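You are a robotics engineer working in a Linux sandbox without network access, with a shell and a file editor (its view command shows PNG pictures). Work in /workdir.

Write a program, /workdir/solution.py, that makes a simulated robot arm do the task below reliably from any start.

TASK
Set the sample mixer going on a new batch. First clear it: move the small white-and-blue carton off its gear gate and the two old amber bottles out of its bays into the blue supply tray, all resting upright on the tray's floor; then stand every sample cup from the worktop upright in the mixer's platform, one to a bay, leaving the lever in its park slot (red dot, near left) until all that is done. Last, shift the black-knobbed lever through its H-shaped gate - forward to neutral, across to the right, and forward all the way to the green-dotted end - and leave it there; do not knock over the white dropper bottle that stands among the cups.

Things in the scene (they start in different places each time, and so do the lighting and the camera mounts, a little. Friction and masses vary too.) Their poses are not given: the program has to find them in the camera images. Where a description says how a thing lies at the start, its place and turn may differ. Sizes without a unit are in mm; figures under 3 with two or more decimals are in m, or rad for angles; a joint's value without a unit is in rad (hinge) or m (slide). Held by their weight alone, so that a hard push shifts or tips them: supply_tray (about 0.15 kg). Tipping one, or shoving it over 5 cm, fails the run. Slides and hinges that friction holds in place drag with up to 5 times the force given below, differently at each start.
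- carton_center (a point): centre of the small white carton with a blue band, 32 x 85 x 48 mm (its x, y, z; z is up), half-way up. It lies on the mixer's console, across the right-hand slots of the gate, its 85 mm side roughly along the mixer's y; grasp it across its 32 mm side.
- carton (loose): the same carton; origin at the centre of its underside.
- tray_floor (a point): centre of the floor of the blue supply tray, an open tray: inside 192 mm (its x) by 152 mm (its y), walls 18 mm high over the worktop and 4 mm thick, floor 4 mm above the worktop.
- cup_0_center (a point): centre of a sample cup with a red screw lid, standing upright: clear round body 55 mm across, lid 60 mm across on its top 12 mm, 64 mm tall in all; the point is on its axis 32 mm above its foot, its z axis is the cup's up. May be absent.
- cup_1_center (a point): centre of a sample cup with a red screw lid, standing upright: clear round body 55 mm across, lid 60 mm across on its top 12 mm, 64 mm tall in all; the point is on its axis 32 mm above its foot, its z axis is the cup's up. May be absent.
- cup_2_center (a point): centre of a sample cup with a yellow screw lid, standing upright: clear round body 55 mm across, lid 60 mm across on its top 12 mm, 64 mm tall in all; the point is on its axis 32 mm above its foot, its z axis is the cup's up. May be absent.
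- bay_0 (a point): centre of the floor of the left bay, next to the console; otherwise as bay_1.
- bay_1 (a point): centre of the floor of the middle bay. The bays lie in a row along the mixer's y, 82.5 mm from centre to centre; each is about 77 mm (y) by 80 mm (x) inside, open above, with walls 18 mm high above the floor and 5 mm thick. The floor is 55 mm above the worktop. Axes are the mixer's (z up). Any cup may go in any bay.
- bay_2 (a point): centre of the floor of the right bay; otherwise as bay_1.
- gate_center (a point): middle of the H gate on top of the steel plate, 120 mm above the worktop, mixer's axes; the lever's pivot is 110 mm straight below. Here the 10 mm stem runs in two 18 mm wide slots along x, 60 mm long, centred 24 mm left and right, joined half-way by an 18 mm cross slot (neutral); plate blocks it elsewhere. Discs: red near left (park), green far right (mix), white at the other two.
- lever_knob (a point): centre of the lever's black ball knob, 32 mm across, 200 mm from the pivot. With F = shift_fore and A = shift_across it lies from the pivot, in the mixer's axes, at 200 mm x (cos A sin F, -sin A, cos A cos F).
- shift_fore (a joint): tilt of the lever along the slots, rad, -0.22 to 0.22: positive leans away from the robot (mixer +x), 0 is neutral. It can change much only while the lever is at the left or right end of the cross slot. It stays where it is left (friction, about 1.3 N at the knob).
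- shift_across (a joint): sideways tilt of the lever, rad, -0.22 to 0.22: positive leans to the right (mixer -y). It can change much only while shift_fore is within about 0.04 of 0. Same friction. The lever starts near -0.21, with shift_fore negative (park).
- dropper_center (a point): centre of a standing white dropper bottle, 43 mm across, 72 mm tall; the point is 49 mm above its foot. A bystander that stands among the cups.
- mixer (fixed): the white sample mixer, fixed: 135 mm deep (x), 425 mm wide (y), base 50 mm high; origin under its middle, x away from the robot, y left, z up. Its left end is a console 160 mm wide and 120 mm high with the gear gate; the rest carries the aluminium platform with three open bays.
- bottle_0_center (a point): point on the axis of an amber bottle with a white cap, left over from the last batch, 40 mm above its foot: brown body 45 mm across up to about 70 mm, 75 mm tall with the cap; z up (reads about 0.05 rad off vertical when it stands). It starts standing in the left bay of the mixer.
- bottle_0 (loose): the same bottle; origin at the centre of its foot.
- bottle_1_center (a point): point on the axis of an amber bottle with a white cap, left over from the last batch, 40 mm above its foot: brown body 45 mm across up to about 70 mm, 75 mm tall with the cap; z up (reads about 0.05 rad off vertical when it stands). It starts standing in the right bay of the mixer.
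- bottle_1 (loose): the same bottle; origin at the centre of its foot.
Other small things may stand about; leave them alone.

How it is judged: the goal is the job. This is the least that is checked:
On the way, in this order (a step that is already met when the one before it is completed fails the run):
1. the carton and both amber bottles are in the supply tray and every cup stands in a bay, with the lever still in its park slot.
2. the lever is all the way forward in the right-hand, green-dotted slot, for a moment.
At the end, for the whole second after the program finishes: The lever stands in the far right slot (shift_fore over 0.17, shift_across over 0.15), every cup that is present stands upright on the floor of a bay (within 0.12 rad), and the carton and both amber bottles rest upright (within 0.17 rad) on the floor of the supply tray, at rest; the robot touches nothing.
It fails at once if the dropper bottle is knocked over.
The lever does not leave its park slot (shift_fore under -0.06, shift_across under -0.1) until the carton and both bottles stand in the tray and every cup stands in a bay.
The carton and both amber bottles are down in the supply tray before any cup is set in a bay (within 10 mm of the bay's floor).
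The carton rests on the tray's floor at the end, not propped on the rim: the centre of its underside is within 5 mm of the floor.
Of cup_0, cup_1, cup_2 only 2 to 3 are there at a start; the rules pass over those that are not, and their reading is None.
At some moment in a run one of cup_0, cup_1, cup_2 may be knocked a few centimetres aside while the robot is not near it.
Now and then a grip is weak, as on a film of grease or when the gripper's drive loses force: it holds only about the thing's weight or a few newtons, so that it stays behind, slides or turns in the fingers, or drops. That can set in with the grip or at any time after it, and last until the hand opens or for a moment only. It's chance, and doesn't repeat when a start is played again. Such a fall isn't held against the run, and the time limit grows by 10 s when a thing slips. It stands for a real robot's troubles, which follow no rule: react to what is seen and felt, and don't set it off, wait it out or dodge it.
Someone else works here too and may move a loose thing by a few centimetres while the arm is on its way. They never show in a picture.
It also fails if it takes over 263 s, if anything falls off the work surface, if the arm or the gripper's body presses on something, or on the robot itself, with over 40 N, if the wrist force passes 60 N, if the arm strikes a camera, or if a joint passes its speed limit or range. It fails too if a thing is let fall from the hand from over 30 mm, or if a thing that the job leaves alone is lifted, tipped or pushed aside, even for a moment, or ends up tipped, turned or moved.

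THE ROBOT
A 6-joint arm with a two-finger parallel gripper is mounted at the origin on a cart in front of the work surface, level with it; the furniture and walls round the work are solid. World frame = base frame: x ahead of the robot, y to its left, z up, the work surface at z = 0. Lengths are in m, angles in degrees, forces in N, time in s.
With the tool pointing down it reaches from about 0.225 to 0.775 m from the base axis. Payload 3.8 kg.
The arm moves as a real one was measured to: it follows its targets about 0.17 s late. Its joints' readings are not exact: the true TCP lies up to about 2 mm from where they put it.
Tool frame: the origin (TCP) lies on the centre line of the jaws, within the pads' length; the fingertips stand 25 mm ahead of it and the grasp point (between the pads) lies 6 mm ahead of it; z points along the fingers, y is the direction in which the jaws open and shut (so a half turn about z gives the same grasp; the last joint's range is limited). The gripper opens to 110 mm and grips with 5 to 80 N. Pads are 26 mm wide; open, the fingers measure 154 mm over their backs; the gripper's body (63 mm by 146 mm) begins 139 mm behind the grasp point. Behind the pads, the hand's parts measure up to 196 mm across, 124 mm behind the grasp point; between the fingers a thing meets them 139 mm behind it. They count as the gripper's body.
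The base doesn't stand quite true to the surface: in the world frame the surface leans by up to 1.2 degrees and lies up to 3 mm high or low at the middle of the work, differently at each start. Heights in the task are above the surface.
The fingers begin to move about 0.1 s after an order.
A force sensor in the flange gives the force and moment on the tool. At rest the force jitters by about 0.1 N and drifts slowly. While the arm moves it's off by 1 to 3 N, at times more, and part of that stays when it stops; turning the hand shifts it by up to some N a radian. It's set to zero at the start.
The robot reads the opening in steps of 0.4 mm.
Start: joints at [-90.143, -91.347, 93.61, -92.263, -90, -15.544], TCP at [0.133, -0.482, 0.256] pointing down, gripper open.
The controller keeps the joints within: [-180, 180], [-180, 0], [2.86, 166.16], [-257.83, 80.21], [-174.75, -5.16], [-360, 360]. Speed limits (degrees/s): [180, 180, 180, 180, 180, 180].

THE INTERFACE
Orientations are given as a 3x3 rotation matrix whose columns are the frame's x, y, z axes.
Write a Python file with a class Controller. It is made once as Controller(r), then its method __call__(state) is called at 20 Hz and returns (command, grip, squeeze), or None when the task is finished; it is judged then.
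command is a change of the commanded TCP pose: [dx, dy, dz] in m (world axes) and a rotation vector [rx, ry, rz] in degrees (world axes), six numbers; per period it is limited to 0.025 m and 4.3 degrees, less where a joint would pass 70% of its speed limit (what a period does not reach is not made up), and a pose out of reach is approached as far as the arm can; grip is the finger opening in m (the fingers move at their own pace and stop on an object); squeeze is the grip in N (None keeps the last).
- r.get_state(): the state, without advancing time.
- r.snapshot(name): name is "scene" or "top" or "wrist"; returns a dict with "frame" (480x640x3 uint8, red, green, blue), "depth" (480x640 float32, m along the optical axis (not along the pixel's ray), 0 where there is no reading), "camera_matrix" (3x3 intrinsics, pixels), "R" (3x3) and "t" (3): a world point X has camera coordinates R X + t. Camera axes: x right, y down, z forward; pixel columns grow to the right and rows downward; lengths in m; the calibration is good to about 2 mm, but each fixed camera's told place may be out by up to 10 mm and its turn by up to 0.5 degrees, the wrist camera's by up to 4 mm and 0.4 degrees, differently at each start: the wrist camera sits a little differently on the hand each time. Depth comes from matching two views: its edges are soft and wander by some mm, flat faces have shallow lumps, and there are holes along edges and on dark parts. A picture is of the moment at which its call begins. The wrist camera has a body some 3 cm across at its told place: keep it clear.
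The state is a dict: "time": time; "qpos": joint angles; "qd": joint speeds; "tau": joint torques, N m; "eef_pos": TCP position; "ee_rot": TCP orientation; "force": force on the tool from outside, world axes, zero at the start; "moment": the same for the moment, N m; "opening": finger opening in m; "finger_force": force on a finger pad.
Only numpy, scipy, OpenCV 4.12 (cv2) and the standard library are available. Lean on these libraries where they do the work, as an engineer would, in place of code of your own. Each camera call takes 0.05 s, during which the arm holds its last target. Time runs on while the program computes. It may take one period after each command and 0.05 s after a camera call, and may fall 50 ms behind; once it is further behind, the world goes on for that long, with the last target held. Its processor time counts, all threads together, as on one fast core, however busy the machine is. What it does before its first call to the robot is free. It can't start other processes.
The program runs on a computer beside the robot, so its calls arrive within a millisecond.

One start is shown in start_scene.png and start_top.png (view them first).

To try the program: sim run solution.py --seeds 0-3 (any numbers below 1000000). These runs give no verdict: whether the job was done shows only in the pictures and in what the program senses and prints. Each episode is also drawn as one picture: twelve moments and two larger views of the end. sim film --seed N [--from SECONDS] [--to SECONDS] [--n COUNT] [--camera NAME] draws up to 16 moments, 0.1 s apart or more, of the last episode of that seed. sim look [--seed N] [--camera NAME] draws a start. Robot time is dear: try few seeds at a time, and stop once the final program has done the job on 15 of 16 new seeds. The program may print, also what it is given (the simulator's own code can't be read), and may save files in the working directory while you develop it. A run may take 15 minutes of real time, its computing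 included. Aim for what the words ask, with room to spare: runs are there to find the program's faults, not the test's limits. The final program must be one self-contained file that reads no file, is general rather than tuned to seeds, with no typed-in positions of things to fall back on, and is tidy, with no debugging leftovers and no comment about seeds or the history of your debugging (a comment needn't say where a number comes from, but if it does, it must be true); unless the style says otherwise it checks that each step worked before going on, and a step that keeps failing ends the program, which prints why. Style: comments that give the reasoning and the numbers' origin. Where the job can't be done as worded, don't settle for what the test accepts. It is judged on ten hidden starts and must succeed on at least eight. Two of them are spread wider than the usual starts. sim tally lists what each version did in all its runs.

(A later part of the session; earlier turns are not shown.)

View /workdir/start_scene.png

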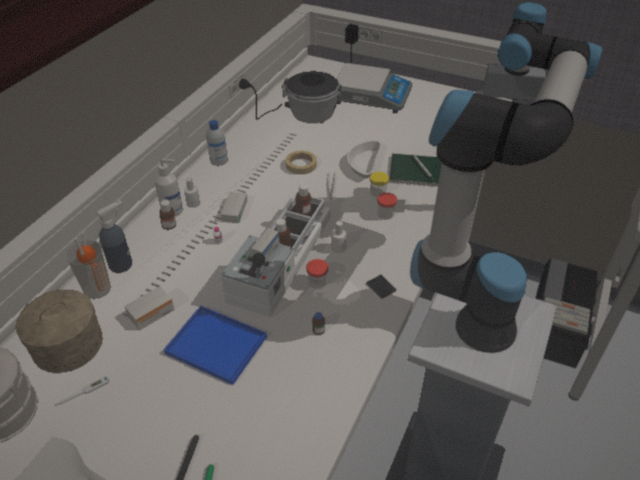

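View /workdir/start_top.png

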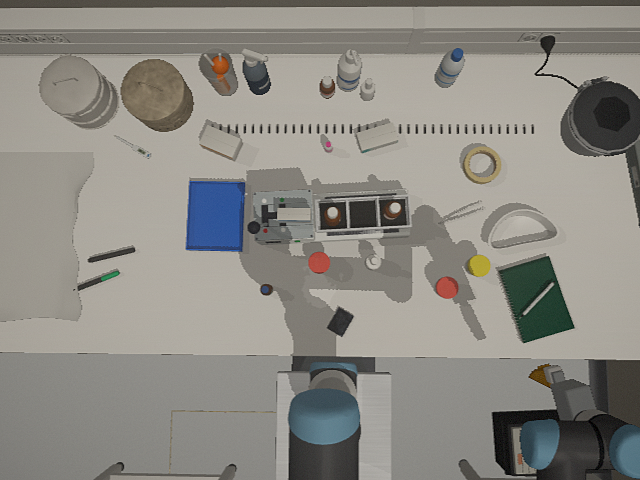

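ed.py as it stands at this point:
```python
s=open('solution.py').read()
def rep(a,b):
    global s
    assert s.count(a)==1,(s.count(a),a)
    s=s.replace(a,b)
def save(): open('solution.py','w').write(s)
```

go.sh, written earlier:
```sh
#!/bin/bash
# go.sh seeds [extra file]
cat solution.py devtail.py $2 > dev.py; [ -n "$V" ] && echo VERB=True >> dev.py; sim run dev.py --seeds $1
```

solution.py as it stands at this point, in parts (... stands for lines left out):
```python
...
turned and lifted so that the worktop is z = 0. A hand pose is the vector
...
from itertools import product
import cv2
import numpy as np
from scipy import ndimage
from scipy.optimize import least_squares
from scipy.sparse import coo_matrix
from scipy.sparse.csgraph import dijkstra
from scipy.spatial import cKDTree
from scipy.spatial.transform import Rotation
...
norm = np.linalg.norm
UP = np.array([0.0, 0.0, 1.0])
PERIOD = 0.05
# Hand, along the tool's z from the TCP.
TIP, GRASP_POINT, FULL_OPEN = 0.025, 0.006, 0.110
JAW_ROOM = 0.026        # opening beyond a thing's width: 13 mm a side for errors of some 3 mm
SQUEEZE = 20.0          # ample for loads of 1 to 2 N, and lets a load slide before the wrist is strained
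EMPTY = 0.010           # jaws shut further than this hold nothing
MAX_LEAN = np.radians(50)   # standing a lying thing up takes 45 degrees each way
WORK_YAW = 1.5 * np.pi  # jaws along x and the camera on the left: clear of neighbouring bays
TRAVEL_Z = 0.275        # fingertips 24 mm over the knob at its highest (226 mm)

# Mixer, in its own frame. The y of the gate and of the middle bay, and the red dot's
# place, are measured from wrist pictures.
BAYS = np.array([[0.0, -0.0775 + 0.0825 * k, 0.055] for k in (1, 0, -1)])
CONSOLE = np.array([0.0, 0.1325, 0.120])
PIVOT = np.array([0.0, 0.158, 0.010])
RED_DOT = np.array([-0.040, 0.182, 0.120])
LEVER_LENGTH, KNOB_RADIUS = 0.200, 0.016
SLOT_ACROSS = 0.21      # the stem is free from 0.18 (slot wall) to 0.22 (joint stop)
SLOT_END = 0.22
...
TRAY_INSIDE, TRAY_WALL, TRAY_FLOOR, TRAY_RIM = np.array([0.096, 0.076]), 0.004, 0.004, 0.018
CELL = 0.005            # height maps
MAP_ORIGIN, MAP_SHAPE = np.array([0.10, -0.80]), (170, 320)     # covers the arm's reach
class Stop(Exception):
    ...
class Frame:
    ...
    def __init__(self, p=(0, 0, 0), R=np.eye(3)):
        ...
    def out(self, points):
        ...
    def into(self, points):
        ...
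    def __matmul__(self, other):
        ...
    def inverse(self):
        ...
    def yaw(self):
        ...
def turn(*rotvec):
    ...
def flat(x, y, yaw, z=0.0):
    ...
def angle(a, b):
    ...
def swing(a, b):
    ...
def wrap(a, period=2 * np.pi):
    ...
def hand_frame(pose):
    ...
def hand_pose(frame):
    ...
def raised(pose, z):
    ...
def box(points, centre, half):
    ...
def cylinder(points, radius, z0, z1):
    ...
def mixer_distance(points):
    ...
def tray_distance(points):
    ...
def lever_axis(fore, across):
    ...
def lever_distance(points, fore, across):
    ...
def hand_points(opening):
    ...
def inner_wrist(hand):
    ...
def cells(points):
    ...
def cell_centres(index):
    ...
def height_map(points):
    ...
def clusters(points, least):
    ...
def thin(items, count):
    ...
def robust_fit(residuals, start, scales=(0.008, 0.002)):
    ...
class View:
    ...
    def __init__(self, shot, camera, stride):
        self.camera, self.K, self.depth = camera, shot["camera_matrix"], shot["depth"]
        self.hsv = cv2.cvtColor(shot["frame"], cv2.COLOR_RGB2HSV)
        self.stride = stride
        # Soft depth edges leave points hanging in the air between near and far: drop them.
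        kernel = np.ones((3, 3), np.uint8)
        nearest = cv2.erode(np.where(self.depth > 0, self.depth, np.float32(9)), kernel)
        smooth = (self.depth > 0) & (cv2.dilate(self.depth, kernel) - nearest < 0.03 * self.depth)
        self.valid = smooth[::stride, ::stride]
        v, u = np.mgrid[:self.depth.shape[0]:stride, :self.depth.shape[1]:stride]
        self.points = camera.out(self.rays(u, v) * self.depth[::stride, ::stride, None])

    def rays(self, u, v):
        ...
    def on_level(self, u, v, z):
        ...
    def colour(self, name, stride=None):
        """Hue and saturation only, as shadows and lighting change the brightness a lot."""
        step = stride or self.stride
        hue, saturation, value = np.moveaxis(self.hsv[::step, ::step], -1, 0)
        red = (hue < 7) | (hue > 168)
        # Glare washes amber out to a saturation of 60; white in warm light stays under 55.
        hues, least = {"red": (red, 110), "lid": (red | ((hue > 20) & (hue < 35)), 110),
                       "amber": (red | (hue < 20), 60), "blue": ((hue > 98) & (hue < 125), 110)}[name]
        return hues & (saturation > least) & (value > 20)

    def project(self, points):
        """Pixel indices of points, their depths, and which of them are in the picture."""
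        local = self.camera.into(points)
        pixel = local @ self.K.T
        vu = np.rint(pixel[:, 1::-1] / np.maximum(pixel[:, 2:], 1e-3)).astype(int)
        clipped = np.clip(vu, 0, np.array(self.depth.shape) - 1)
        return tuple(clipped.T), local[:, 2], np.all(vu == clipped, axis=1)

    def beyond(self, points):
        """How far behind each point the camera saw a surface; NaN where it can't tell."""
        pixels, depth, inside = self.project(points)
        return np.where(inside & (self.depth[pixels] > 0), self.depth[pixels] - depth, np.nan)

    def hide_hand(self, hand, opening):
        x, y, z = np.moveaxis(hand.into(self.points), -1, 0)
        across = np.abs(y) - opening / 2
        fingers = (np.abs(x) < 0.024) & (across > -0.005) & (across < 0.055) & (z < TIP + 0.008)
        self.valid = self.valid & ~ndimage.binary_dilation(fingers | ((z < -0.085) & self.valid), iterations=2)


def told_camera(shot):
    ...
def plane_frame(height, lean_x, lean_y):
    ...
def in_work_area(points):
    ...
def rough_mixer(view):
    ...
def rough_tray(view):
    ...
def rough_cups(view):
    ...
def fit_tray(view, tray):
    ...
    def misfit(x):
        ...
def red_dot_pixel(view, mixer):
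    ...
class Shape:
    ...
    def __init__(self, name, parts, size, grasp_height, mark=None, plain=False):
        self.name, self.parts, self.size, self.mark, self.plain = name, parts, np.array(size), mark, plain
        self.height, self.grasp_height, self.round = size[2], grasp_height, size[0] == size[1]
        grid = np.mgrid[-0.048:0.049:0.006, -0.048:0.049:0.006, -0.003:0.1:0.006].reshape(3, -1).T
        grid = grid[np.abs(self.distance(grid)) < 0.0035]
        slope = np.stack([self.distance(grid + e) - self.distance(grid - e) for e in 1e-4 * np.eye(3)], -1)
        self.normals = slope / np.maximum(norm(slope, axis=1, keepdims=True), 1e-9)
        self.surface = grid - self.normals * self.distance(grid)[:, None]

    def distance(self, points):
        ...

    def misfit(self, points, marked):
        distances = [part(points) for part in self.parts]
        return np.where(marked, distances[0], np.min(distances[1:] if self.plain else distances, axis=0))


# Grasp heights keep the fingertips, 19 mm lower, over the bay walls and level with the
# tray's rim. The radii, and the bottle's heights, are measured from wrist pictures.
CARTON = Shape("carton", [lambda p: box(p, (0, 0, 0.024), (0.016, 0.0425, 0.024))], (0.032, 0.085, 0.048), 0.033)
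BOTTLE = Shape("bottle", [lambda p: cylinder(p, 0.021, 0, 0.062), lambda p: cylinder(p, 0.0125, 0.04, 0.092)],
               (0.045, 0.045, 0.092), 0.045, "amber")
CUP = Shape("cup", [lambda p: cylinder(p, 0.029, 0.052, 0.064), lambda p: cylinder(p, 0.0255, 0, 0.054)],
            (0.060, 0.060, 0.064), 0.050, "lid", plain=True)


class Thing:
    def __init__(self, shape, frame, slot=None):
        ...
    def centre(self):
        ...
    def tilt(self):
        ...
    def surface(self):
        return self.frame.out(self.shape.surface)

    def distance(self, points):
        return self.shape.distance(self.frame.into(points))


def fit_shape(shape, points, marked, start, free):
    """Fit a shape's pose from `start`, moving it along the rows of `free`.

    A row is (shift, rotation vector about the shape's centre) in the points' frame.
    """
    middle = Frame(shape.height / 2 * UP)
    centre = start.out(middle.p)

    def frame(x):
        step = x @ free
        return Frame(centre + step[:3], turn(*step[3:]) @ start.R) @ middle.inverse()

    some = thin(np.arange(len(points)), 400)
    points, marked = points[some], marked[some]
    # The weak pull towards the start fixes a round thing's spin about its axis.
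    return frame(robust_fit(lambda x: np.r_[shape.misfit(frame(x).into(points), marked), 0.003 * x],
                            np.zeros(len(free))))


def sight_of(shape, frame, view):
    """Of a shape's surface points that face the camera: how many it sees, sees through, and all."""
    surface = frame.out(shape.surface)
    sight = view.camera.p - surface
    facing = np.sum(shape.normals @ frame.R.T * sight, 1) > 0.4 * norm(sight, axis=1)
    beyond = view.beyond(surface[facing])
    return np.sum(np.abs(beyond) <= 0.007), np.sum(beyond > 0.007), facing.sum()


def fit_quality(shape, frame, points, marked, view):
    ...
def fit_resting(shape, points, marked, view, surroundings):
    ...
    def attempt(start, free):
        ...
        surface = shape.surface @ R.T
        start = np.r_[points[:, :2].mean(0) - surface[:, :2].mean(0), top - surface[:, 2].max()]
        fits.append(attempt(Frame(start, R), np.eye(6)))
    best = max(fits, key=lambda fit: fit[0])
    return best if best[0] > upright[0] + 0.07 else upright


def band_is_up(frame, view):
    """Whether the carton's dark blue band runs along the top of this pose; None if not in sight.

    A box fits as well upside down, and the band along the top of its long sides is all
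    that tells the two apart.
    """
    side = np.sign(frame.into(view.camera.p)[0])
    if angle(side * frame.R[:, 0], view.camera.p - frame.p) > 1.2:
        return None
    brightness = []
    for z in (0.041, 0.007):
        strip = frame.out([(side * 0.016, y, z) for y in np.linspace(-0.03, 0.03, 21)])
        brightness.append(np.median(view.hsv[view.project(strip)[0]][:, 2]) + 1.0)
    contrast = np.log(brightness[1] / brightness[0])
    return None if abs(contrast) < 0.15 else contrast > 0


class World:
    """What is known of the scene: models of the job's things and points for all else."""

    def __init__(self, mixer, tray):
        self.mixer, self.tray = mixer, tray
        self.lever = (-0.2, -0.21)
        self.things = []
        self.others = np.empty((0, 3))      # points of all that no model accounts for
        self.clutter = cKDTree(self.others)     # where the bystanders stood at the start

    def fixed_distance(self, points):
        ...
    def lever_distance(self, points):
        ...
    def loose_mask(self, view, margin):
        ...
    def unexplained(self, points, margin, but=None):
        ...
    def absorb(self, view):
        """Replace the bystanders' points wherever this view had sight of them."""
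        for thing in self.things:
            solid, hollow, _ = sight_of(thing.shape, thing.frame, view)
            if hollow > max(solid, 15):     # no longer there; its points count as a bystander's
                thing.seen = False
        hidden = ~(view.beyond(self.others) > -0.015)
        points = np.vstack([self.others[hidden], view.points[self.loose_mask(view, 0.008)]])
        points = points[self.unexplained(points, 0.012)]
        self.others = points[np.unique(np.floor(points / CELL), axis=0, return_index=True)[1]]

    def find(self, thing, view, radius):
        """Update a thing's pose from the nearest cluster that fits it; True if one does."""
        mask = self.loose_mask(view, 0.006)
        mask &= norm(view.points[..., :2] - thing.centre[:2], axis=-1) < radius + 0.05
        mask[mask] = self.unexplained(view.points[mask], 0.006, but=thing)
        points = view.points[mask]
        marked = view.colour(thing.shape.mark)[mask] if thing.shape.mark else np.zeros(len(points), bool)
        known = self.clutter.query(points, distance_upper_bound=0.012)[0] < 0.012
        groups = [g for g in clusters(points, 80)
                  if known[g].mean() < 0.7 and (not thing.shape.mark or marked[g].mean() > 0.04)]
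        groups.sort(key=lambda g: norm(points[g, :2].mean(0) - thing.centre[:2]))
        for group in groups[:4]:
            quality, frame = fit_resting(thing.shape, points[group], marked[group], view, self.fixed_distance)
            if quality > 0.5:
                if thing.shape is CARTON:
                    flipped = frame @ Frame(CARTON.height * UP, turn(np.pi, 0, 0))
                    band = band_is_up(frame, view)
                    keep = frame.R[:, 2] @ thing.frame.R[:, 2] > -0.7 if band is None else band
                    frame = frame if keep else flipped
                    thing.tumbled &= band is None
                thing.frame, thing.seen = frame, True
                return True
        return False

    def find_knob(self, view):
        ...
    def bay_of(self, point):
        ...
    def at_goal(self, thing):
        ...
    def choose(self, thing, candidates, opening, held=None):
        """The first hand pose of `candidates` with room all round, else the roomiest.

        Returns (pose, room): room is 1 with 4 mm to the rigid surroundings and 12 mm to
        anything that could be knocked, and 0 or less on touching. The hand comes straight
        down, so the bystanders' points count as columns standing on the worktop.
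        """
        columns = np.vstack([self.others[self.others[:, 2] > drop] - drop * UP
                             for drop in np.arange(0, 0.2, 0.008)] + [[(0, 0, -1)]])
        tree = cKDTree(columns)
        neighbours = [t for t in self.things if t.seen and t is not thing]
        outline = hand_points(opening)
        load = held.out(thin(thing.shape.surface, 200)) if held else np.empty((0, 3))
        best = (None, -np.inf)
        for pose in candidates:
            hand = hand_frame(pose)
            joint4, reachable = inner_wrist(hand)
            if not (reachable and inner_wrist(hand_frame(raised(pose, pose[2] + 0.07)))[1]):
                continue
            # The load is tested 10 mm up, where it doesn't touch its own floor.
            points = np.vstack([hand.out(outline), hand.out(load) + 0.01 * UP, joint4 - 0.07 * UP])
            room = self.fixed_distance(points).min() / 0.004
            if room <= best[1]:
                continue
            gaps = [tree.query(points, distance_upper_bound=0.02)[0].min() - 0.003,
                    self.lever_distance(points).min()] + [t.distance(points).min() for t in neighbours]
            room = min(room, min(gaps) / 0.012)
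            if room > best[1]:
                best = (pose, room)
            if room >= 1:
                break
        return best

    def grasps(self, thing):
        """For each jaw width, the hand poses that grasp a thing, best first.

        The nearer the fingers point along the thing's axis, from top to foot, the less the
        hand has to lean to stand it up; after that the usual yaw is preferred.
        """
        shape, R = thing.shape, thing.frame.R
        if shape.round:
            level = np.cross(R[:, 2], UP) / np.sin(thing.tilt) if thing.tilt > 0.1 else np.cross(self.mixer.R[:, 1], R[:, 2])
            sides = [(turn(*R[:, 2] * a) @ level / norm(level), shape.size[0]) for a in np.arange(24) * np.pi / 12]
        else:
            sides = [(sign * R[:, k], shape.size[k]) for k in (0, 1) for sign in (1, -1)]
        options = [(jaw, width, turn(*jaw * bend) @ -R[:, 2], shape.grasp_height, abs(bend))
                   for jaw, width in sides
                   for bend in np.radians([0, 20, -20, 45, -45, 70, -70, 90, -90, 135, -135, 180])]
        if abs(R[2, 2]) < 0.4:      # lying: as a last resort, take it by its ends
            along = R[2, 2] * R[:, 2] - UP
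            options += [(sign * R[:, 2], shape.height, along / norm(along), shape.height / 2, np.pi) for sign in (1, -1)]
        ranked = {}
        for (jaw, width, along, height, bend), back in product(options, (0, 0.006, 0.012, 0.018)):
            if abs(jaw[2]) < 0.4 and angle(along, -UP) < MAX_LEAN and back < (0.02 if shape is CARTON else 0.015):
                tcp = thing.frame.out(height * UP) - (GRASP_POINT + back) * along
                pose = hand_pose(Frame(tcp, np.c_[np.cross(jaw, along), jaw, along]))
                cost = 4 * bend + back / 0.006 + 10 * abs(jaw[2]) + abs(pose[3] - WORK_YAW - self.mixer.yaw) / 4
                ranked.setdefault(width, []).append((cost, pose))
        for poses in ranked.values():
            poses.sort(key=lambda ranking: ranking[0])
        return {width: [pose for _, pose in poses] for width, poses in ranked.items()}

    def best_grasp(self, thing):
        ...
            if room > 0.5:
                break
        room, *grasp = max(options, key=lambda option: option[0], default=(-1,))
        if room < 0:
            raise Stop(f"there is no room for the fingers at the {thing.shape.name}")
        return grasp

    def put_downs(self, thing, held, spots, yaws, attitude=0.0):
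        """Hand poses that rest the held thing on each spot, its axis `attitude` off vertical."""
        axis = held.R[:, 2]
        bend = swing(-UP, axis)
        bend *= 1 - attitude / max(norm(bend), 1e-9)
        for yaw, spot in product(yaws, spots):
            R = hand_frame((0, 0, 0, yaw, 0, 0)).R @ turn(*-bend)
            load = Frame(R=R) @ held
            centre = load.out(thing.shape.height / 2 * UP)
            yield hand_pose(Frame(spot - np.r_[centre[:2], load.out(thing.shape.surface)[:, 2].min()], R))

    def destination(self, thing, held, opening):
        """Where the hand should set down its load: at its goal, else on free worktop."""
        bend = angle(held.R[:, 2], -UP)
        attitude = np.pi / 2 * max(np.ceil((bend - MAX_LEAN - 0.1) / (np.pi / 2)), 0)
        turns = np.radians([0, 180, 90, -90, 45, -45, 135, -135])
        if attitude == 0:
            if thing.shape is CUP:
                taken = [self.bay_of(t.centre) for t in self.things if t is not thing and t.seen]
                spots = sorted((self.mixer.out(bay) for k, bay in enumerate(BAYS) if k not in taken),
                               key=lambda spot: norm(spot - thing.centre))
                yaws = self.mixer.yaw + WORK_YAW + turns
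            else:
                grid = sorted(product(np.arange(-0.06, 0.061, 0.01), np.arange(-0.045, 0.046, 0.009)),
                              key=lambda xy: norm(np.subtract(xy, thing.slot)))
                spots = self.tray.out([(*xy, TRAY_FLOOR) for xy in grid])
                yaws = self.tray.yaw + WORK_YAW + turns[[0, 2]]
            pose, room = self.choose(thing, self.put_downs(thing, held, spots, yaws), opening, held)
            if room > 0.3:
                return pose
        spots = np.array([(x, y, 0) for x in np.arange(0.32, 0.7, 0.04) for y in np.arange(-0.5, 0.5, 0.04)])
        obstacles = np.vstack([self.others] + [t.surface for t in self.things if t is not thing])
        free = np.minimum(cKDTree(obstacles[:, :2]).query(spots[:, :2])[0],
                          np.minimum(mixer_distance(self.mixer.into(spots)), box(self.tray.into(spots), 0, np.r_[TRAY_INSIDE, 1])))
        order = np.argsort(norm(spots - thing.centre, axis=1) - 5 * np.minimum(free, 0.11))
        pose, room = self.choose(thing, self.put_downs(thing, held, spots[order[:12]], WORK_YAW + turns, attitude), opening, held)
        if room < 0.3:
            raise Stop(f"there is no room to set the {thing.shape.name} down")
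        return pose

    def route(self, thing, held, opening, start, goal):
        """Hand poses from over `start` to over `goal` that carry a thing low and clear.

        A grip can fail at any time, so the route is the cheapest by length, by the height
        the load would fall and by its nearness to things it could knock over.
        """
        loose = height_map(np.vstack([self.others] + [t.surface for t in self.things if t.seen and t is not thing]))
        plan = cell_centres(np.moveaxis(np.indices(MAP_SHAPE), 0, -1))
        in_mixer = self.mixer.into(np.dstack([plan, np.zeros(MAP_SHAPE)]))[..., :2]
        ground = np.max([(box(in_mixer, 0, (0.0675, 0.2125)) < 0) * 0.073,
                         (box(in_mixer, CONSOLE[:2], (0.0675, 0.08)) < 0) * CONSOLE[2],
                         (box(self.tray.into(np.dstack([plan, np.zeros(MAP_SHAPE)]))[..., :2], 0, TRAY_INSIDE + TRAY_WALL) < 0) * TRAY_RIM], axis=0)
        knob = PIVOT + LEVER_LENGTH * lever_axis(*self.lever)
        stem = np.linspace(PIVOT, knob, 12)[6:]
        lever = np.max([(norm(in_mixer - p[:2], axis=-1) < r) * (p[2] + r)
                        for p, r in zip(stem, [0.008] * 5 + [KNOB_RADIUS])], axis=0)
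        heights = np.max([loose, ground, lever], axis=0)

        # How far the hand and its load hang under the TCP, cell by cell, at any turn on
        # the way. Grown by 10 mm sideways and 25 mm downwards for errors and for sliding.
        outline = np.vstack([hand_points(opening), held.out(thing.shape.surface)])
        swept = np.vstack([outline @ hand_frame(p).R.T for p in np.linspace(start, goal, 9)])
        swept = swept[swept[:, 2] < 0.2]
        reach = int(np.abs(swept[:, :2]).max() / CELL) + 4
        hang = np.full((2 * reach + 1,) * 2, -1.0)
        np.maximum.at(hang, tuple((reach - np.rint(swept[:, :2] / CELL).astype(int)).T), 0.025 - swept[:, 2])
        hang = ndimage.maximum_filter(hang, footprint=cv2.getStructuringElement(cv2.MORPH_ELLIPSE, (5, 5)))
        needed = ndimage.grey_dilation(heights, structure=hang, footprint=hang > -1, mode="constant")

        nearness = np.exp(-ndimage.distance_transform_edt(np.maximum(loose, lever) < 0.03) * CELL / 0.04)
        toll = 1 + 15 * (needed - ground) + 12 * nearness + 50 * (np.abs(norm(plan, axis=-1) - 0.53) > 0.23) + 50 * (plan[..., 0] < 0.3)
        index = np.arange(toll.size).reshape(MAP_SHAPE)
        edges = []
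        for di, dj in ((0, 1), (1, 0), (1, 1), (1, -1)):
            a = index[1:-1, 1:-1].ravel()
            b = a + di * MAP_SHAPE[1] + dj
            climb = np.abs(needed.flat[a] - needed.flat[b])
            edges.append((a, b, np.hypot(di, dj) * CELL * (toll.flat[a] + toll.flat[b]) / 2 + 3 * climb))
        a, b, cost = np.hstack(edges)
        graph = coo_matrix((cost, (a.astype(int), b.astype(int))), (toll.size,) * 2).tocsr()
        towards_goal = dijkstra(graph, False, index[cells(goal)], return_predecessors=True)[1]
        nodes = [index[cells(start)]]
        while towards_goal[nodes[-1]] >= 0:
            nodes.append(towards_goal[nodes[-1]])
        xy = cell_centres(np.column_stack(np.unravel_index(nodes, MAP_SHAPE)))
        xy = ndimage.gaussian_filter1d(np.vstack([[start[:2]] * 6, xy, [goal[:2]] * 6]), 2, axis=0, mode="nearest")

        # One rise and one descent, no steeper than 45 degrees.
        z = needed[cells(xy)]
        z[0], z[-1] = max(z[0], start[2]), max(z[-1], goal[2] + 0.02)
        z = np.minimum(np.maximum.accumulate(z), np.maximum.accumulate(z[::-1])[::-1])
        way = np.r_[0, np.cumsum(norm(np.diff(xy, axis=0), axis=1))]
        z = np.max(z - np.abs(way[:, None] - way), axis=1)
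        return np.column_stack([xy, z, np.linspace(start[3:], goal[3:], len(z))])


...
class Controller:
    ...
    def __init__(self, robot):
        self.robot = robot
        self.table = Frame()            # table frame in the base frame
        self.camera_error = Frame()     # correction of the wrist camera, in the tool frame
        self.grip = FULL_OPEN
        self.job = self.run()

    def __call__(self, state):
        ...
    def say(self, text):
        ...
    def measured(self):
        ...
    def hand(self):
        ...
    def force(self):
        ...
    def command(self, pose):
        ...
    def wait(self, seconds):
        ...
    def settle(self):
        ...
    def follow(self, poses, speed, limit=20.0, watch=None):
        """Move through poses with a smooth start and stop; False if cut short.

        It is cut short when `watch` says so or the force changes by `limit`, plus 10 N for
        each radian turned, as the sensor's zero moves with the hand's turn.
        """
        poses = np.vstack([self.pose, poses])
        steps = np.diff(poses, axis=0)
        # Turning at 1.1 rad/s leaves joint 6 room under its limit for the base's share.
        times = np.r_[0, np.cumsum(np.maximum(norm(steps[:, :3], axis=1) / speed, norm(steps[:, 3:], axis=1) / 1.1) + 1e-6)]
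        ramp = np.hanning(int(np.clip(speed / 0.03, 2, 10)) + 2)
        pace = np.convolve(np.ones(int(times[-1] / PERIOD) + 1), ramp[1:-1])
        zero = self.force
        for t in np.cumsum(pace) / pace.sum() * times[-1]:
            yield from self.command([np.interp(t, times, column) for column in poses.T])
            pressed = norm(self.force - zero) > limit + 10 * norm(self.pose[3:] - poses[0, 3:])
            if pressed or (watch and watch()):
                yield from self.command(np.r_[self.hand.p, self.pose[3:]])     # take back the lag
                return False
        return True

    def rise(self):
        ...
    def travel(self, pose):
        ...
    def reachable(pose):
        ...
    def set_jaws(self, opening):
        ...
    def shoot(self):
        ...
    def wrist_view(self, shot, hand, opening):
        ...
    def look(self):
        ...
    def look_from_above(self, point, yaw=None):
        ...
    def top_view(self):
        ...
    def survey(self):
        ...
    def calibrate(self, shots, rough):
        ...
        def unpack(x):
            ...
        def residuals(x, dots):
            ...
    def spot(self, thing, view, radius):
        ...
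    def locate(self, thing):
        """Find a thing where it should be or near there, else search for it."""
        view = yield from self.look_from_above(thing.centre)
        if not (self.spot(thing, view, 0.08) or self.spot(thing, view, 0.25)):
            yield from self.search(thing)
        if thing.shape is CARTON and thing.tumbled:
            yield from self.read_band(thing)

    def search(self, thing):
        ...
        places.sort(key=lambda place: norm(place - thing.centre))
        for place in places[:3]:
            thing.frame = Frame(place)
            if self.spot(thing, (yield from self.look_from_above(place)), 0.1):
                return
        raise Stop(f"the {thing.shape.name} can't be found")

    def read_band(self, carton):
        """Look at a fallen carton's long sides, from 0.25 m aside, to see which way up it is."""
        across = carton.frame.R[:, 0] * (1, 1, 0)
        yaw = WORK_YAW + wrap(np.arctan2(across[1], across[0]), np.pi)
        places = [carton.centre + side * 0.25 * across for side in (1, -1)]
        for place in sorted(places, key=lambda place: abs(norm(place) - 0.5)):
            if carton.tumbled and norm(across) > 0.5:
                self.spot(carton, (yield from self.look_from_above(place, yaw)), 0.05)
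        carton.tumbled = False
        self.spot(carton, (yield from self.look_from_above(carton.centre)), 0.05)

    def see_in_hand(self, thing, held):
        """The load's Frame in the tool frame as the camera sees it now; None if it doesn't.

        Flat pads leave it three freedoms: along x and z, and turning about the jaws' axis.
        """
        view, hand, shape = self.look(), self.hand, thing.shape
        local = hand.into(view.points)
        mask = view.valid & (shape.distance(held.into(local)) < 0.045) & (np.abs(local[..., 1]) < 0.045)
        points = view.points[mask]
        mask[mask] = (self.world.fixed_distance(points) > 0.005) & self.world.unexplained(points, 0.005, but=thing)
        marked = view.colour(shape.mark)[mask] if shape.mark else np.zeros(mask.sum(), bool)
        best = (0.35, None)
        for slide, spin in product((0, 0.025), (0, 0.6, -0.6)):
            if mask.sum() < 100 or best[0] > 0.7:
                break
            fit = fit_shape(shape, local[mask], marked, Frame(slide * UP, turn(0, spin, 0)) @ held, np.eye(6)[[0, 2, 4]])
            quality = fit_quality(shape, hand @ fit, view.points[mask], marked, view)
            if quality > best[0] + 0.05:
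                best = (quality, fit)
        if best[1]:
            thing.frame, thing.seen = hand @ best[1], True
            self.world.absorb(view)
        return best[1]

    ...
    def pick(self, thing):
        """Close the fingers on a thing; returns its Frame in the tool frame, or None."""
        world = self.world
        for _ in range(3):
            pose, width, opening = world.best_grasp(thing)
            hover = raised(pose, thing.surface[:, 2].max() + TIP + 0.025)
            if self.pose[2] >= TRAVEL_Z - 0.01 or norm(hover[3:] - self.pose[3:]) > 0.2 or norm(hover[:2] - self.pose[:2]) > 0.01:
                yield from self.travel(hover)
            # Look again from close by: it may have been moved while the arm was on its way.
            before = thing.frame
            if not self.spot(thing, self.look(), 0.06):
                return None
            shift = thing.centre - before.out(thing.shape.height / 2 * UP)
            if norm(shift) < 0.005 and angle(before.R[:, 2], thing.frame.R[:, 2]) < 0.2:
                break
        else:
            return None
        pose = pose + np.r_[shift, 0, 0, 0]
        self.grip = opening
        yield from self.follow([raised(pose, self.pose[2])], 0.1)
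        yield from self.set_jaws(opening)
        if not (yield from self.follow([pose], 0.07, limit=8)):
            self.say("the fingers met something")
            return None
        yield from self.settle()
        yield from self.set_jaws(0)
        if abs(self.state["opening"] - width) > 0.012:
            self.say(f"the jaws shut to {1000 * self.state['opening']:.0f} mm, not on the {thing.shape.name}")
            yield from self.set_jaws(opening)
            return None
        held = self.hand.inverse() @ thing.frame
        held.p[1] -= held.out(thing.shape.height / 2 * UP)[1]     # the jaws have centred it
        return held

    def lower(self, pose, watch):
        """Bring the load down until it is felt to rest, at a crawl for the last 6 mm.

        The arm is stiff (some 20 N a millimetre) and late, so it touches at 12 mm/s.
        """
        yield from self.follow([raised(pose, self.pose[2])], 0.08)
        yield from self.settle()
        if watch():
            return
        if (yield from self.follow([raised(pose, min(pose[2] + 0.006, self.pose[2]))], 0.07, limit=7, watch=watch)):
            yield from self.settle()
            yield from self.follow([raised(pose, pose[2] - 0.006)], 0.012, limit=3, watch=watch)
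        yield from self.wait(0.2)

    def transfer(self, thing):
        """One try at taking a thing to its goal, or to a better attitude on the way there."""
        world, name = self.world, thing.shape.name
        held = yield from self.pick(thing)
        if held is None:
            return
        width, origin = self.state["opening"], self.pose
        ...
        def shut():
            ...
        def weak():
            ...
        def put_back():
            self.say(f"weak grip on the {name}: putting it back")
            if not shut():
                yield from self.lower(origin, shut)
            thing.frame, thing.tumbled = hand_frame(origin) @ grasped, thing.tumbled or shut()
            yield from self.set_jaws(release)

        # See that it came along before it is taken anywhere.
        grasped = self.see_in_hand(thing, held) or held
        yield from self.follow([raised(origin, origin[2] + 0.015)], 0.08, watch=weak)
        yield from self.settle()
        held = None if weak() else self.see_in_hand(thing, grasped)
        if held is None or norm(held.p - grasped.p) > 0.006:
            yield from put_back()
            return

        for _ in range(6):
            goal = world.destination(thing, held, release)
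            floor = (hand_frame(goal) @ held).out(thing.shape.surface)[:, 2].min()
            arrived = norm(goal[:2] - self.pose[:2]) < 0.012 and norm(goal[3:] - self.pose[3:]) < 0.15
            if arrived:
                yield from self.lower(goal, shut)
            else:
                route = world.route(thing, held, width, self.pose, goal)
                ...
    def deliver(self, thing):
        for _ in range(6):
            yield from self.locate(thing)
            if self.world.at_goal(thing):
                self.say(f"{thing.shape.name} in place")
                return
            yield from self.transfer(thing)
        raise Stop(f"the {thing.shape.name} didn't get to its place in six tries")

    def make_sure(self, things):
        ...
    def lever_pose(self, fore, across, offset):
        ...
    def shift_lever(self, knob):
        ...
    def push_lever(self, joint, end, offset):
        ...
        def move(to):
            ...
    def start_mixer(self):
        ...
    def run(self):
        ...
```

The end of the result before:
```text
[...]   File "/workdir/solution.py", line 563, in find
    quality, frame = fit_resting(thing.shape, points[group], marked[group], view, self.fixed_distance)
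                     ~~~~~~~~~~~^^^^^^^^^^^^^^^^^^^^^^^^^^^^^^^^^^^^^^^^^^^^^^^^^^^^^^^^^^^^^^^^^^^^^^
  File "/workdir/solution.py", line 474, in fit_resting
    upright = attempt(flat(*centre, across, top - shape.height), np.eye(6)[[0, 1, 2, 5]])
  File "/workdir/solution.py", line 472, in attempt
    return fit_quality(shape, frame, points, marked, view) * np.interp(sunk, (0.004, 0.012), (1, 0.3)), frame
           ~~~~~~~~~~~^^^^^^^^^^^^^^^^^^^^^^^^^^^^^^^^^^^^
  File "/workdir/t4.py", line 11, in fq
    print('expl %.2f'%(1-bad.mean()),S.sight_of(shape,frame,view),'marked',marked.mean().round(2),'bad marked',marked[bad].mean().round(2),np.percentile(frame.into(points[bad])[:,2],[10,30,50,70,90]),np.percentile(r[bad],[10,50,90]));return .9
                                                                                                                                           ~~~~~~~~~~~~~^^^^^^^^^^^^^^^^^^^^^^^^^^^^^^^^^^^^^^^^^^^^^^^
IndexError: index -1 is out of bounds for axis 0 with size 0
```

```bash
cd /workdir; cat >> ed.py <<'E'
def between(a,b,new):
    global s
    assert s.count(a)==1,(s.count(a),a)
    i=s.index(a);j=s.index(b,i);s=s[:i]+new+s[j:]
E
python3 - <<'E'
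from ed import *
rep('''        kernel = np.ones((3, 3), np.uint8)
        nearest = cv2.erode(np.where(self.depth > 0, self.depth, np.float32(9)), kernel)
''','''        kernel = np.ones((3, 3), np.uint8)
        nearest = cv2.erode(np.where(self.depth > 0, self.depth, np.float32(9)), kernel)
        self.nearest = cv2.erode(nearest, kernel)
''')
rep('''"amber": (red | (hue < 20), 60), "blue": ((hue > 98) & (hue < 125), 110)}[name]''','''"amber": (red | (hue < 20), 60), "blue": ((hue > 98) & (hue < 125), 110),
                       "band": ((hue > 95) & (hue < 108), 60)}[name]''')
rep('''stays under 55.
''','''stays under 55.
        # The carton's band measures 104 in hue, the tray 110.
''')
between('    def beyond(self, points):','    def hide_hand','''    def beyond(self, points, depth_map):
        """How far behind each point the camera saw a surface; NaN where it can't tell."""
        pixels, depth, inside = self.project(points)
        return np.where(inside & (self.depth[pixels] > 0), depth_map[pixels] - depth, np.nan)

''')
rep("view.beyond(self.others)","view.beyond(self.others, view.depth)")
rep('''    beyond = view.beyond(surface[facing])
    return np.sum(np.abs(beyond) <= 0.007), np.sum(beyond > 0.007), facing.sum()
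''','''    hollow = view.beyond(surface[facing], view.nearest) > 0.007     # forgives edges 2 pixels of wander
    solid = (view.beyond(surface[facing], view.depth) > -0.007) & ~hollow
    return solid.sum(), hollow.sum(), facing.sum()
''')
between('def band_is_up(frame, view):','class World:','''def band_seen(frame, view):
    """Whether the carton's band is where this pose puts it; None if that side is out of sight.

    The band runs along the top 12 mm of one long side, the one that faces the robot at the start.
    """
    strip = frame.out([(-0.016, y, 0.041) for y in np.linspace(-0.035, 0.035, 21)])
    pixels, _, inside = view.project(strip)
    if not inside.all() or angle(-frame.R[:, 0], view.camera.p - strip[10]) > 1.2:
        return None
    return view.colour("band", 1)[pixels].mean() > 0.3


def orient_carton(carton, frame, view):
    """Of the four poses that fill the same box, the one the carton is most likely in.

    It tumbles about its long side sooner than end over end; after a fall the band decides.
    """
    middle = Frame(CARTON.height / 2 * UP)
    poses = [frame @ middle @ Frame(R=np.diag(signs)) @ middle.inverse()
             for signs in ((1, 1, 1), (-1, -1, 1), (-1, 1, -1), (1, -1, -1))]

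    def likelihood(pose):
        band = band_seen(pose, view) if carton.tumbled else None
        return np.sum(pose.R * carton.frame.R, axis=0) @ (0, 1, 0.5) + (0 if band is None else 10 if band else -10)

    best = max(poses, key=likelihood)
    carton.tumbled = carton.tumbled and not band_seen(best, view)
    return best


''')
between('''                if thing.shape is CARTON:
                    flipped''','                return True\n        return False\n\n    def find_knob','''                thing.frame = orient_carton(thing, frame, view) if thing.shape is CARTON else frame
                thing.seen = True
''')
between('    def read_band(self, carton):','    def see_in_hand','''    def read_band(self, carton):
        """Look at a fallen carton's long sides, from 0.25 m aside, to see which way up it is."""
        across = carton.frame.R[:, 0] * (1, 1, 0)
        yaw = WORK_YAW + wrap(np.arctan2(across[1], across[0]), np.pi)
        for side in (-1, 1):
            if carton.tumbled:
                self.spot(carton, (yield from self.look_from_above(carton.centre + side * 0.25 * across, yaw)), 0.05)
        carton.tumbled = False
        self.spot(carton, (yield from self.look_from_above(carton.centre)), 0.05)

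''')
rep("if thing.shape is CARTON and thing.tumbled:","if thing.shape is CARTON and thing.tumbled and abs(thing.frame.R[2, 0]) < 0.5:")
# solid length
rep("self.height, self.grasp_height, self.round = size[2], grasp_height, size[0] == size[1]","self.grasp_height, self.round = grasp_height, size[0] == size[1]")
rep('''        self.surface = grid - self.normals * self.distance(grid)[:, None]
''','''        self.surface = grid - self.normals * self.distance(grid)[:, None]
        self.height = self.surface[:, 2].max()      # as the camera sees it
''')
rep("(0.045, 0.045, 0.092)","(0.045, 0.045, 0.075)")
rep("The radii, and the bottle's heights, are measured from wrist pictures.","The parts' radii and the bottle's heights are measured from wrist pictures:\n# the bottle looks 92 mm tall, though the fingers feel about the task's 75.")
rep("shape.height, along / norm(along), shape.height / 2, np.pi)","shape.size[2], along / norm(along), shape.size[2] / 2, np.pi / 2)")
rep("held.out(thing.shape.height / 2 * UP)[1]","held.out(thing.shape.size[2] / 2 * UP)[1]")
rep('''def fit_shape(shape''','''def attitude_after(bend):
    """How far off vertical a thing gets set down when held `bend` off the fingers' line.

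    The hand can lean so far and no more: it stands, else it lies, else it stays on its head.
    """
    return np.pi / 2 * max(np.ceil((bend - MAX_LEAN - 0.1) / (np.pi / 2)), 0)


def fit_shape(shape''')
between('    def grasps(self, thing):','        shape, R = thing.shape','''    def grasps(self, thing):
        """Hand poses that grasp a thing, as a list of (attitude after, jaw width, poses), best first.

        The nearer the fingers point along the thing's axis, from top to foot, the less the
        hand has to lean to stand it up; then come a deep grasp and the usual yaw.
        """
''')
between('                ranked.setdefault(width','    def put_downs','''                ranked.setdefault((attitude_after(bend), width), []).append((cost, pose))
        return [(*key, [pose for _, pose in sorted(ranked[key], key=lambda ranking: ranking[0])])
                for key in sorted(ranked)]

    def best_grasp(self, thing):
        """(pose, jaw width, opening on the way down), opening less where it is tight; or None."""
        options = []
        for (_, width, poses), extra in product(self.grasps(thing), (JAW_ROOM, JAW_ROOM / 2)):
            opening = min(width + extra, FULL_OPEN)
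            pose, room = self.choose(thing, poses, opening)
            options.append((room, pose, width, opening))
            if room > 0.5:
                break
        room, *grasp = max(options, key=lambda option: option[0], default=(-1,))
        return grasp if room > 0 else None

    def can_be_raised(self, thing, frame, attitude):
        """Whether, left at `frame`, it could next be grasped so as to end nearer upright."""
        options = [o for o in self.grasps(Thing(thing.shape, frame)) if o[0] < attitude]
        return any(self.choose(thing, poses, min(width + JAW_ROOM, FULL_OPEN))[1] > 0.6 for _, width, poses in options)

''')
between('    def destination(self','    def route(self','''    def goal_pose(self, thing, held, opening):
        """The hand pose that stands its load at its goal; None if there is no room for that."""
        if attitude_after(angle(held.R[:, 2], -UP)):
            return None
        if thing.shape is CUP:
            taken = [self.bay_of(t.centre) for t in self.things if t is not thing and t.seen]
            spots = sorted((self.mixer.out(bay) for k, bay in enumerate(BAYS) if k not in taken),
                           key=lambda spot: norm(spot - thing.centre))
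            yaws = self.mixer.yaw + WORK_YAW + TURNS
        else:
            grid = sorted(product(np.arange(-0.06, 0.061, 0.01), np.arange(-0.045, 0.046, 0.009)),
                          key=lambda xy: norm(np.subtract(xy, thing.slot)))
            spots = self.tray.out([(*xy, TRAY_FLOOR) for xy in grid])
            yaws = self.tray.yaw + WORK_YAW + TURNS[:4]
        # Near its slot at any turn is better than far from it, in the next thing's way.
        for some in (spots[:9], spots[9:]):
            pose, room = self.choose(thing, self.put_downs(thing, held, some, yaws), opening, held)
            if room > 0.5:
                return pose
        return None

    def spare_pose(self, thing, held, opening, pose):
        """A hand pose near `pose` that rests its load on free worktop, as upright as it can."""
        attitude = attitude_after(angle(held.R[:, 2], -UP))
        spots = np.array([(x, y, 0) for x in np.arange(0.32, 0.7, 0.03) for y in np.arange(-0.5, 0.6, 0.03)])
        obstacles = np.vstack([self.others] + [t.surface for t in self.things if t is not thing])
        free = np.min([cKDTree(obstacles[:, :2]).query(spots[:, :2])[0], mixer_distance(self.mixer.into(spots)),
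                       tray_distance(self.tray.into(spots))], axis=0)
        cost = norm((spots - thing.centre)[:, :2], axis=1) - 5 * np.minimum(free, 0.1)
        yaws = sorted(WORK_YAW + TURNS, key=lambda yaw: abs(wrap(yaw - pose[3])))
        for spot in spots[np.argsort(cost)[:20]]:
            for candidate in self.put_downs(thing, held, [spot], yaws, attitude):
                if self.choose(thing, [candidate], opening, held)[1] > 0.6 and (
                        not attitude or self.can_be_raised(thing, hand_frame(candidate) @ held, attitude)):
                    return candidate
        raise Stop(f"there is no room to set the {thing.shape.name} down")

''')
rep("TRAVEL_Z = 0.275 ","TURNS = np.radians([0, 90, -90, 180, 45, -45, 135, -135])     # other yaws to try, in order\nTRAVEL_Z = 0.275 ")
rep('''        columns = np.vstack([self.others[self.others[:, 2] > drop] - drop * UP
                             for drop in np.arange(0, 0.2, 0.008)] + [[(0, 0, -1)]])
        tree = cKDTree(columns)
''','')
rep("tree.query(points, distance_upper_bound=0.02)","self.columns.query(points, distance_upper_bound=0.02)")
rep(''' and 0 or less on touching. The hand comes straight
        down, so the bystanders' points count as columns standing on the worktop.
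''',''' and 0 or less on touching.
''')
rep('''return_index=True)[1]]
''','''return_index=True)[1]]
        # What stands under a point can't be seen, so each counts as a column on the worktop.
        columns = [self.others[self.others[:, 2] >= drop] - drop * UP for drop in np.arange(0, 0.2, 0.008)]
        self.columns = cKDTree(np.vstack(columns), balanced_tree=False)
''')
rep("        self.clutter = cKDTree(self.others) ","        self.columns = cKDTree(self.others)\n        self.clutter = cKDTree(self.others) ")
rep('''            pose, width, opening = world.best_grasp(thing)
''','''            grasp = world.best_grasp(thing)
            if grasp is None:
                yield from self.make_room(thing)
                return None
            pose, width, opening = grasp
''')
rep('''    def lower(self, pose, watch):''','''    def make_room(self, thing):
        """Put aside the thing of the job that hems another in; it is fetched again later."""
        near = [t for t in self.world.things if t is not thing and t.distance(thing.surface).min() < 0.04]
        if not near or self.making_room:
            raise Stop(f"there is no room for the fingers at the {thing.shape.name}")
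        neighbour = min(near, key=lambda t: t.distance(thing.surface).min())
        self.say(f"moving the {neighbour.shape.name} out of the way")
        self.making_room = True
        yield from self.locate(neighbour)
        yield from self.transfer(neighbour)
        self.making_room = False

    def lower(self, pose, watch):''')
rep("        self.job = self.run()\n","        self.making_room = False\n        self.job = self.run()\n")
rep('''        for _ in range(6):
            goal = world.destination(thing, held, release)
''','''        goal = None
        for _ in range(6):
            # Keep to the chosen pose while it serves; what the camera says flickers a little.
            wanted = None if self.making_room else world.goal_pose(thing, held, release)
            goal = world.spare_pose(thing, held, release, self.pose) if wanted is None else wanted
''')
rep("        goal = None\n        for _ in range(6):\n            # Keep to the chosen pose while it serves; what the camera says flickers a little.\n            wanted = None","        for _ in range(6):\n            goal = None")
rep("if wanted is None else wanted","if goal is None else goal")
rep('''            arrived = norm(goal[:2] - self.pose[:2]) < 0.012 and norm(goal[3:] - self.pose[3:]) < 0.15
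''','''            arrived = norm(goal[:2] - self.pose[:2]) < 0.012 and norm(goal[3:] - self.pose[3:]) < 0.15
''')
save()
E
grep -n "def transfer" -A75 solution.py
```

```text
1167:    def transfer(self, thing):
1168-        """One try at taking a thing to its goal, or to a better attitude on the way there."""
1169-        world, name = self.world, thing.shape.name
1170-        held = yield from self.pick(thing)
1171-        if held is None:
1172-            return
1173-        width, origin = self.state["opening"], self.pose
1174-        release = min(width + 0.02, FULL_OPEN)
1175-
1176-        def shut():
1177-            return self.state["opening"] < width - 0.006
1178-
1179-        def weak():
1180-            return shut() or self.state["finger_force"] < 0.7 * SQUEEZE
1181-
1182-        def put_back():
1183-            self.say(f"weak grip on the {name}: putting it back")
1184-            if not shut():
1185-                yield from self.lower(origin, shut)
1186-            thing.frame, thing.tumbled = hand_frame(origin) @ grasped, thing.tumbled or shut()
1187-            yield from self.set_jaws(release)
1188-
1189-        # See that it came along before it is taken anywhere.
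1190-        grasped = self.see_in_hand(thing, held) or held
1191-        yield from self.follow([raised(origin, origin[2] + 0.015)], 0.08, watch=weak)
1192-        yield from self.settle()
1193-        held = None if weak() else self.see_in_hand(thing, grasped)
1194-        if held is None or norm(held.p - grasped.p) > 0.006:
1195-            yield from put_back()
1196-            return
1197-
1198-        for _ in range(6):
1199-            goal = None if self.making_room else world.goal_pose(thing, held, release)
1200-            goal = world.spare_pose(thing, held, release, self.pose) if goal is None else goal
1201-            floor = (hand_frame(goal) @ held).out(thing.shape.surface)[:, 2].min()
1202-            arrived = norm(goal[:2] - self.pose[:2]) < 0.012 and norm(goal[3:] - self.pose[3:]) < 0.15
1203-            if arrived:
1204-                yield from self.lower(goal, shut)
1205-            else:
1206-                route = world.route(thing, held, width, self.pose, goal)
1207-                at_origin = norm(self.pose[:2] - origin[:2]) < 0.002 and not (self.pose[3:] - origin[3:]).any()
1208-                clear = yield from self.follow([raised(self.pose, route[0, 2])], 0.15, watch=weak if at_origin else shut)
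1209-                if at_origin and weak() and not shut():
1210-                    yield from put_back()
1211-                    return
1212-                if clear:
1213-                    yield from self.follow(route, 0.18, limit=12, watch=shut)
1214-                yield from self.settle()
1215-            if shut():      # it is gone, unless the jaws have caught a narrower part
1216-                yield from self.set_jaws(0)
1217-                width = self.state["opening"]
1218-                if width < EMPTY:
1219-                    self.say(f"the {name} was dropped")
1220-                    thing.frame, thing.seen, thing.tumbled = self.hand @ held, False, True
1221-                    return
1222-            held = self.see_in_hand(thing, held) or held
1223-            thing.frame = self.hand @ held
1224-            if arrived and thing.surface[:, 2].min() < floor + 0.008:
1225-                yield from self.set_jaws(release)
1226-                return
1227-            if arrived:
1228-                self.say(f"the {name} met something on its way down")
1229-                yield from self.follow([raised(self.pose, self.pose[2] + 0.02)], 0.08, watch=shut)
1230-                yield from self.settle()
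1231-        raise Stop(f"the {name} can't be set down")
1232-
1233-    def deliver(self, thing):
1234-        for _ in range(6):
1235-            yield from self.locate(thing)
1236-            if self.world.at_goal(thing):
1237-                self.say(f"{thing.shape.name} in place")
1238-                return
1239-            yield from self.transfer(thing)
1240-        raise Stop(f"the {thing.shape.name} didn't get to its place in six tries")
1241-
1242-    def make_sure(self, things):
```

```bash
cd /workdir; python3 - <<'E'
from ed import *
between('        def put_back():','            floor = (hand_frame','''        def put_back(sag=0.0):
            self.say(f"weak grip on the {name}: putting it back")
            if not shut():
                yield from self.lower(raised(origin, origin[2] + sag), shut)
            thing.frame, thing.tumbled = hand_frame(origin) @ grasped, thing.tumbled or shut()
            yield from self.set_jaws(release)

        # See that it came along before it is taken anywhere.
        grasped = self.see_in_hand(thing, held) or held
        yield from self.follow([raised(origin, origin[2] + 0.015)], 0.08, watch=weak)
        yield from self.settle()
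        held = None if shut() else self.see_in_hand(thing, grasped)
        sag = ((self.hand @ grasped).p - thing.frame.p)[2] if held else 0.0
        if held is None or sag > 0.004 or weak():
            yield from put_back(sag)
            return

        rest, tray = None, world.tray
        for _ in range(6):
            # Keep to the resting pose once chosen, for as long as it serves.
            goal, room = world.choose(thing, [hand_pose(rest @ held.inverse())] if rest else [], release, held)
            if room < 0.3 or norm(goal[4:]) > MAX_LEAN + 0.2 or norm(world.tray.p - tray.p) > 0.005:
                goal = None if self.making_room else world.goal_pose(thing, held, release)
                goal = world.spare_pose(thing, held, release, self.pose) if goal is None else goal
                rest, tray = hand_frame(goal) @ held, world.tray
            goal[3] = self.pose[3] + wrap(goal[3] - self.pose[3]) if abs(wrap(goal[3] - self.pose[3])) < 0.3 else goal[3]
''')
rep("floor = (hand_frame(goal) @ held).out(thing.shape.surface)[:, 2].min()","floor = rest.out(thing.shape.surface)[:, 2].min()")
save()
E
wc solution.py; ./go.sh 4-6 drop.py
```

```text
 1346  7913 65875 solution.py
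seed 4: ran (175.22 s, 5.37 s of it while the program computed)
  peaks (forces smoothed over 0.04 s; joint_speed as a share of its limit): {'wrist_N': 10.06, 'joint_speed': 0.38}
  printed:
    mixer [0.5721 0.0852 0.    ] -0.068 cam [0.0009 0.0002 0.1002] [ 0.0013 -0.003   0.0192] [True, True, True]
        choose carton True (None, -inf)
    DROP 14.825 [0.6239 0.2136 0.1845]
     16.7 s    inhand [0.0001 0.     0.0392] -> [0.0491 0.     0.0481] [-0.3971 -0.     -0.9178] op 0.0300 ff 20.0
     23.1 s  carton in place
             at [ 5.3713 -3.5686  0.2607]
        choose bottle True (None, -inf)
    DROP 32.0833 [0.4989 0.2188 0.1958]
     33.7 s  the bottle was dropped
        fit bottle 635 q0.98 [0.4195 0.2424 0.0242] tilt 1.59
        choose bottle False (None, -inf)
        choose bottle False (None, -inf)
        choose bottle False (array([ 0.3741,  0.2455,  0.0409,  6.3156, -0.2611, -0.0249]), np.float64(-0.12708890994934927))
        choose bottle False (array([ 0.3741,  0.2455,  0.0409,  3.174 , -0.2611, -0.0249]), np.float64(-0.08755562075004719))
        fit bottle 1583 q0.98 [0.4181 0.242  0.0238] tilt 1.59
        choose bottle True (None, -inf)
        choose bottle False (array([ 0.3083,  0.3133,  0.0333,  6.3895, -0.2073, -0.7923]), np.float64(-0.8563130091718517))
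        choose bottle False (None, -inf)
        fit bottle 682 q1.00 [0.367  0.2952 0.0246] tilt 1.60
        fit bottle 1627 q0.98 [0.3684 0.2935 0.025 ] tilt 1.60
        choose bottle True (None, -inf)
     64.3 s  bottle in place
             at [1.2543 7.3388 0.39  ]
        choose bottle True (None, -inf)
    DROP 73.125 [ 0.5838 -0.0345  0.1494]
     74.7 s  the bottle was dropped
        choose bottle True (None, -inf)
     98.4 s  bottle in place
             at [-1.087   1.7924  0.2299]
        choose cup True (None, -inf)
    123.5 s  cup in place
             at [-0.7166  2.817  -0.0612]
        choose cup True (None, -inf)
    145.2 s  cup in place
             at [-0.1334  1.7974 -0.087 ]
    156.5 s  lever at fore -0.204, across -0.212
    164.2 s  push 0 0.015 [ 0.0039 -0.2072] [3.7879 3.6021 1.5582]
    168.6 s  push 1 0.225 [0.0039 0.2101] [6.171  6.0862 2.4568]
    170.9 s  push 0 0.235 [0.2208 0.2133] [4.6767 3.4748 5.1468]
    173.5 s  lever at fore 0.223, across 0.218
    173.5 s  done
    saved 23015863_1797
seed 5: stopped at 81.61 s: the force at the wrist passed 60 N (81.61 s, 4.66 s of it while the program computed)
  peaks (forces smoothed over 0.04 s; joint_speed as a share of its limit): {'wrist_N': 61.27, 'joint_speed': 0.4}; upsets: ['cup_1 knocked at 54.2 s']
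  printed:
    mixer [0.6497 0.0959 0.    ] -0.035 cam [0.0028 0.0009 0.1   ] [-0.0003 -0.0002  0.0113] [True, True, True]
        choose carton True (None, -inf)
    DROP 14.675 [0.6455 0.1986 0.1833]
     16.8 s    inhand [-0.0004  0.      0.0389] -> [-0.0003  0.      0.0637] [ 0.0023 -0.0001 -1.    ] op 0.0296 ff 18.7
     20.9 s  carton in place
             at [ 4.3798 -2.8747  0.3896]
        choose bottle True (None, -inf)
    DROP 29.375 [0.5489 0.1608 0.1756]
     31.0 s  the bottle was dropped
        fit bottle 683 q1.00 [0.5062 0.2236 0.0245] tilt 1.61
        choose bottle False (array([ 0.4567,  0.2445,  0.031 ,  5.8833, -0.3201, -0.7575]), np.float64(-0.16682915783045732))
        choose bottle False (array([ 0.4526,  0.2462,  0.0351,  5.8833, -0.3201, -0.7575]), np.float64(-0.128320958178791))
        choose bottle False (array([ 0.4568,  0.2397,  0.039 ,  5.8416,  0.0808, -0.4566]), np.float64(0.28428558075163124))
        choose bottle False (array([ 0.4568,  0.2397,  0.039 ,  2.7   ,  0.0808, -0.4566]), np.float64(0.6761166986774038))
        fit bottle 1724 q0.98 [0.5056 0.2238 0.0249] tilt 1.60
        choose bottle True (None, -inf)
        choose bottle True (None, -inf)
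        choose bottle True (None, -inf)
        fit bottle 648 q0.99 [0.3215 0.0508 0.0238] tilt 1.57
        fit bottle 1611 q0.99 [0.3196 0.051  0.0246] tilt 1.57
        choose bottle True (None, -inf)
     65.5 s  bottle in place
             at [2.3617 1.178  0.5543]
     72.5 s    inhand [-0.      0.      0.0511] -> [-0.0034  0.      0.0508] [ 0.0494 -0.0001 -0.9988] op 0.0412 ff 20.0
        choose bottle True (None, -inf)
    DROP 75.4667 [0.5525 0.1514 0.18  ]
     77.1 s  the bottle was dropped
        fit bottle 598 q0.78 [0.5694 0.1581 0.0225] tilt 1.54
seed 6: ran (84.92 s, 4.57 s of it while the program computed)
  peaks (forces smoothed over 0.04 s; joint_speed as a share of its limit): {'wrist_N': 7.03, 'joint_speed': 0.44}; upsets: ['cup_0 knocked at 19.1 s']
  printed:
    mixer [ 0.5493 -0.0556  0.    ] -0.018 cam [-0.003  -0.0017  0.1002] [ 0.0024 -0.003   0.0159] [True, True, False]
        choose carton True (None, -inf)
    DROP 15.9083 [0.5247 0.3206 0.0818]
     17.1 s  the carton was dropped
        fit carton 821 q1.00 [0.4505 0.3624 0.0203] tilt 1.57
        choose carton False (array([ 0.4528,  0.3622,  0.033 ,  6.1702, -0.092 , -0.7773]), np.float64(-0.09410514899679465))
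        choose carton False (array([ 0.4486,  0.3626,  0.0372,  3.0286, -0.092 , -0.7773]), np.float64(-0.2725152223121115))
        choose carton False (array([0.4744, 0.3596, 0.0442, 4.598 , 0.0003, 0.0026]), np.float64(0.5365519806083248))
        fit carton 2280 q0.98 [0.4499 0.3629 0.0213] tilt 1.57
        choose carton True (None, -inf)
        fit carton 824 q0.98 [0.5989 0.3696 0.0163] tilt 1.57
        fit carton 2359 q0.95 [0.5933 0.3733 0.015 ] tilt 1.58
        fit carton 2367 q0.95 [0.5931 0.3685 0.0151] tilt 1.58
        choose carton True (None, -inf)
     50.3 s  carton in place
             at [-5.3582  0.5813  0.457 ]
        choose bottle True (None, -inf)
    DROP 58.3667 [ 0.5402 -0.0441  0.1485]
     60.0 s    inhand [0.0021 0.     0.0504] -> [-0.0023  0.      0.0806] [ 0.1207 -0.     -0.9927] op 0.0335 ff 18.6
        choose bottle True (array([ 0.3711,  0.4408,  0.0845,  4.6805, -0.1146,  0.0036]), np.float64(-0.05967896535424309))
        choose bottle True (array([ 0.3632,  0.4244,  0.0843,  6.2615, -0.003 , -0.1408]), np.float64(-0.11085554985971849))
        choose bottle True (array([ 0.3553,  0.4093,  0.0846,  1.5459,  0.1354, -0.0033]), np.float64(-0.06713319457571784))
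        choose bottle True (array([ 0.3751,  0.4358,  0.0846,  4.6921, -0.1354,  0.0027]), np.float64(0.6833234006250868))
        choose bottle True (array([ 0.3752,  0.4361,  0.0843,  4.6921, -0.1321,  0.0026]), np.float64(-0.11069204952131534))
    Stopped at 83 s: the bottle can't be set down
    saved 23015863_1799
seed 4 drawn, picture: /workdir/pics/film_15_4.png
seed 5 drawn, picture: /workdir/pics/film_15_5.png
seed 6 drawn, picture: /workdir/pics/film_15_6.png
3 run
```

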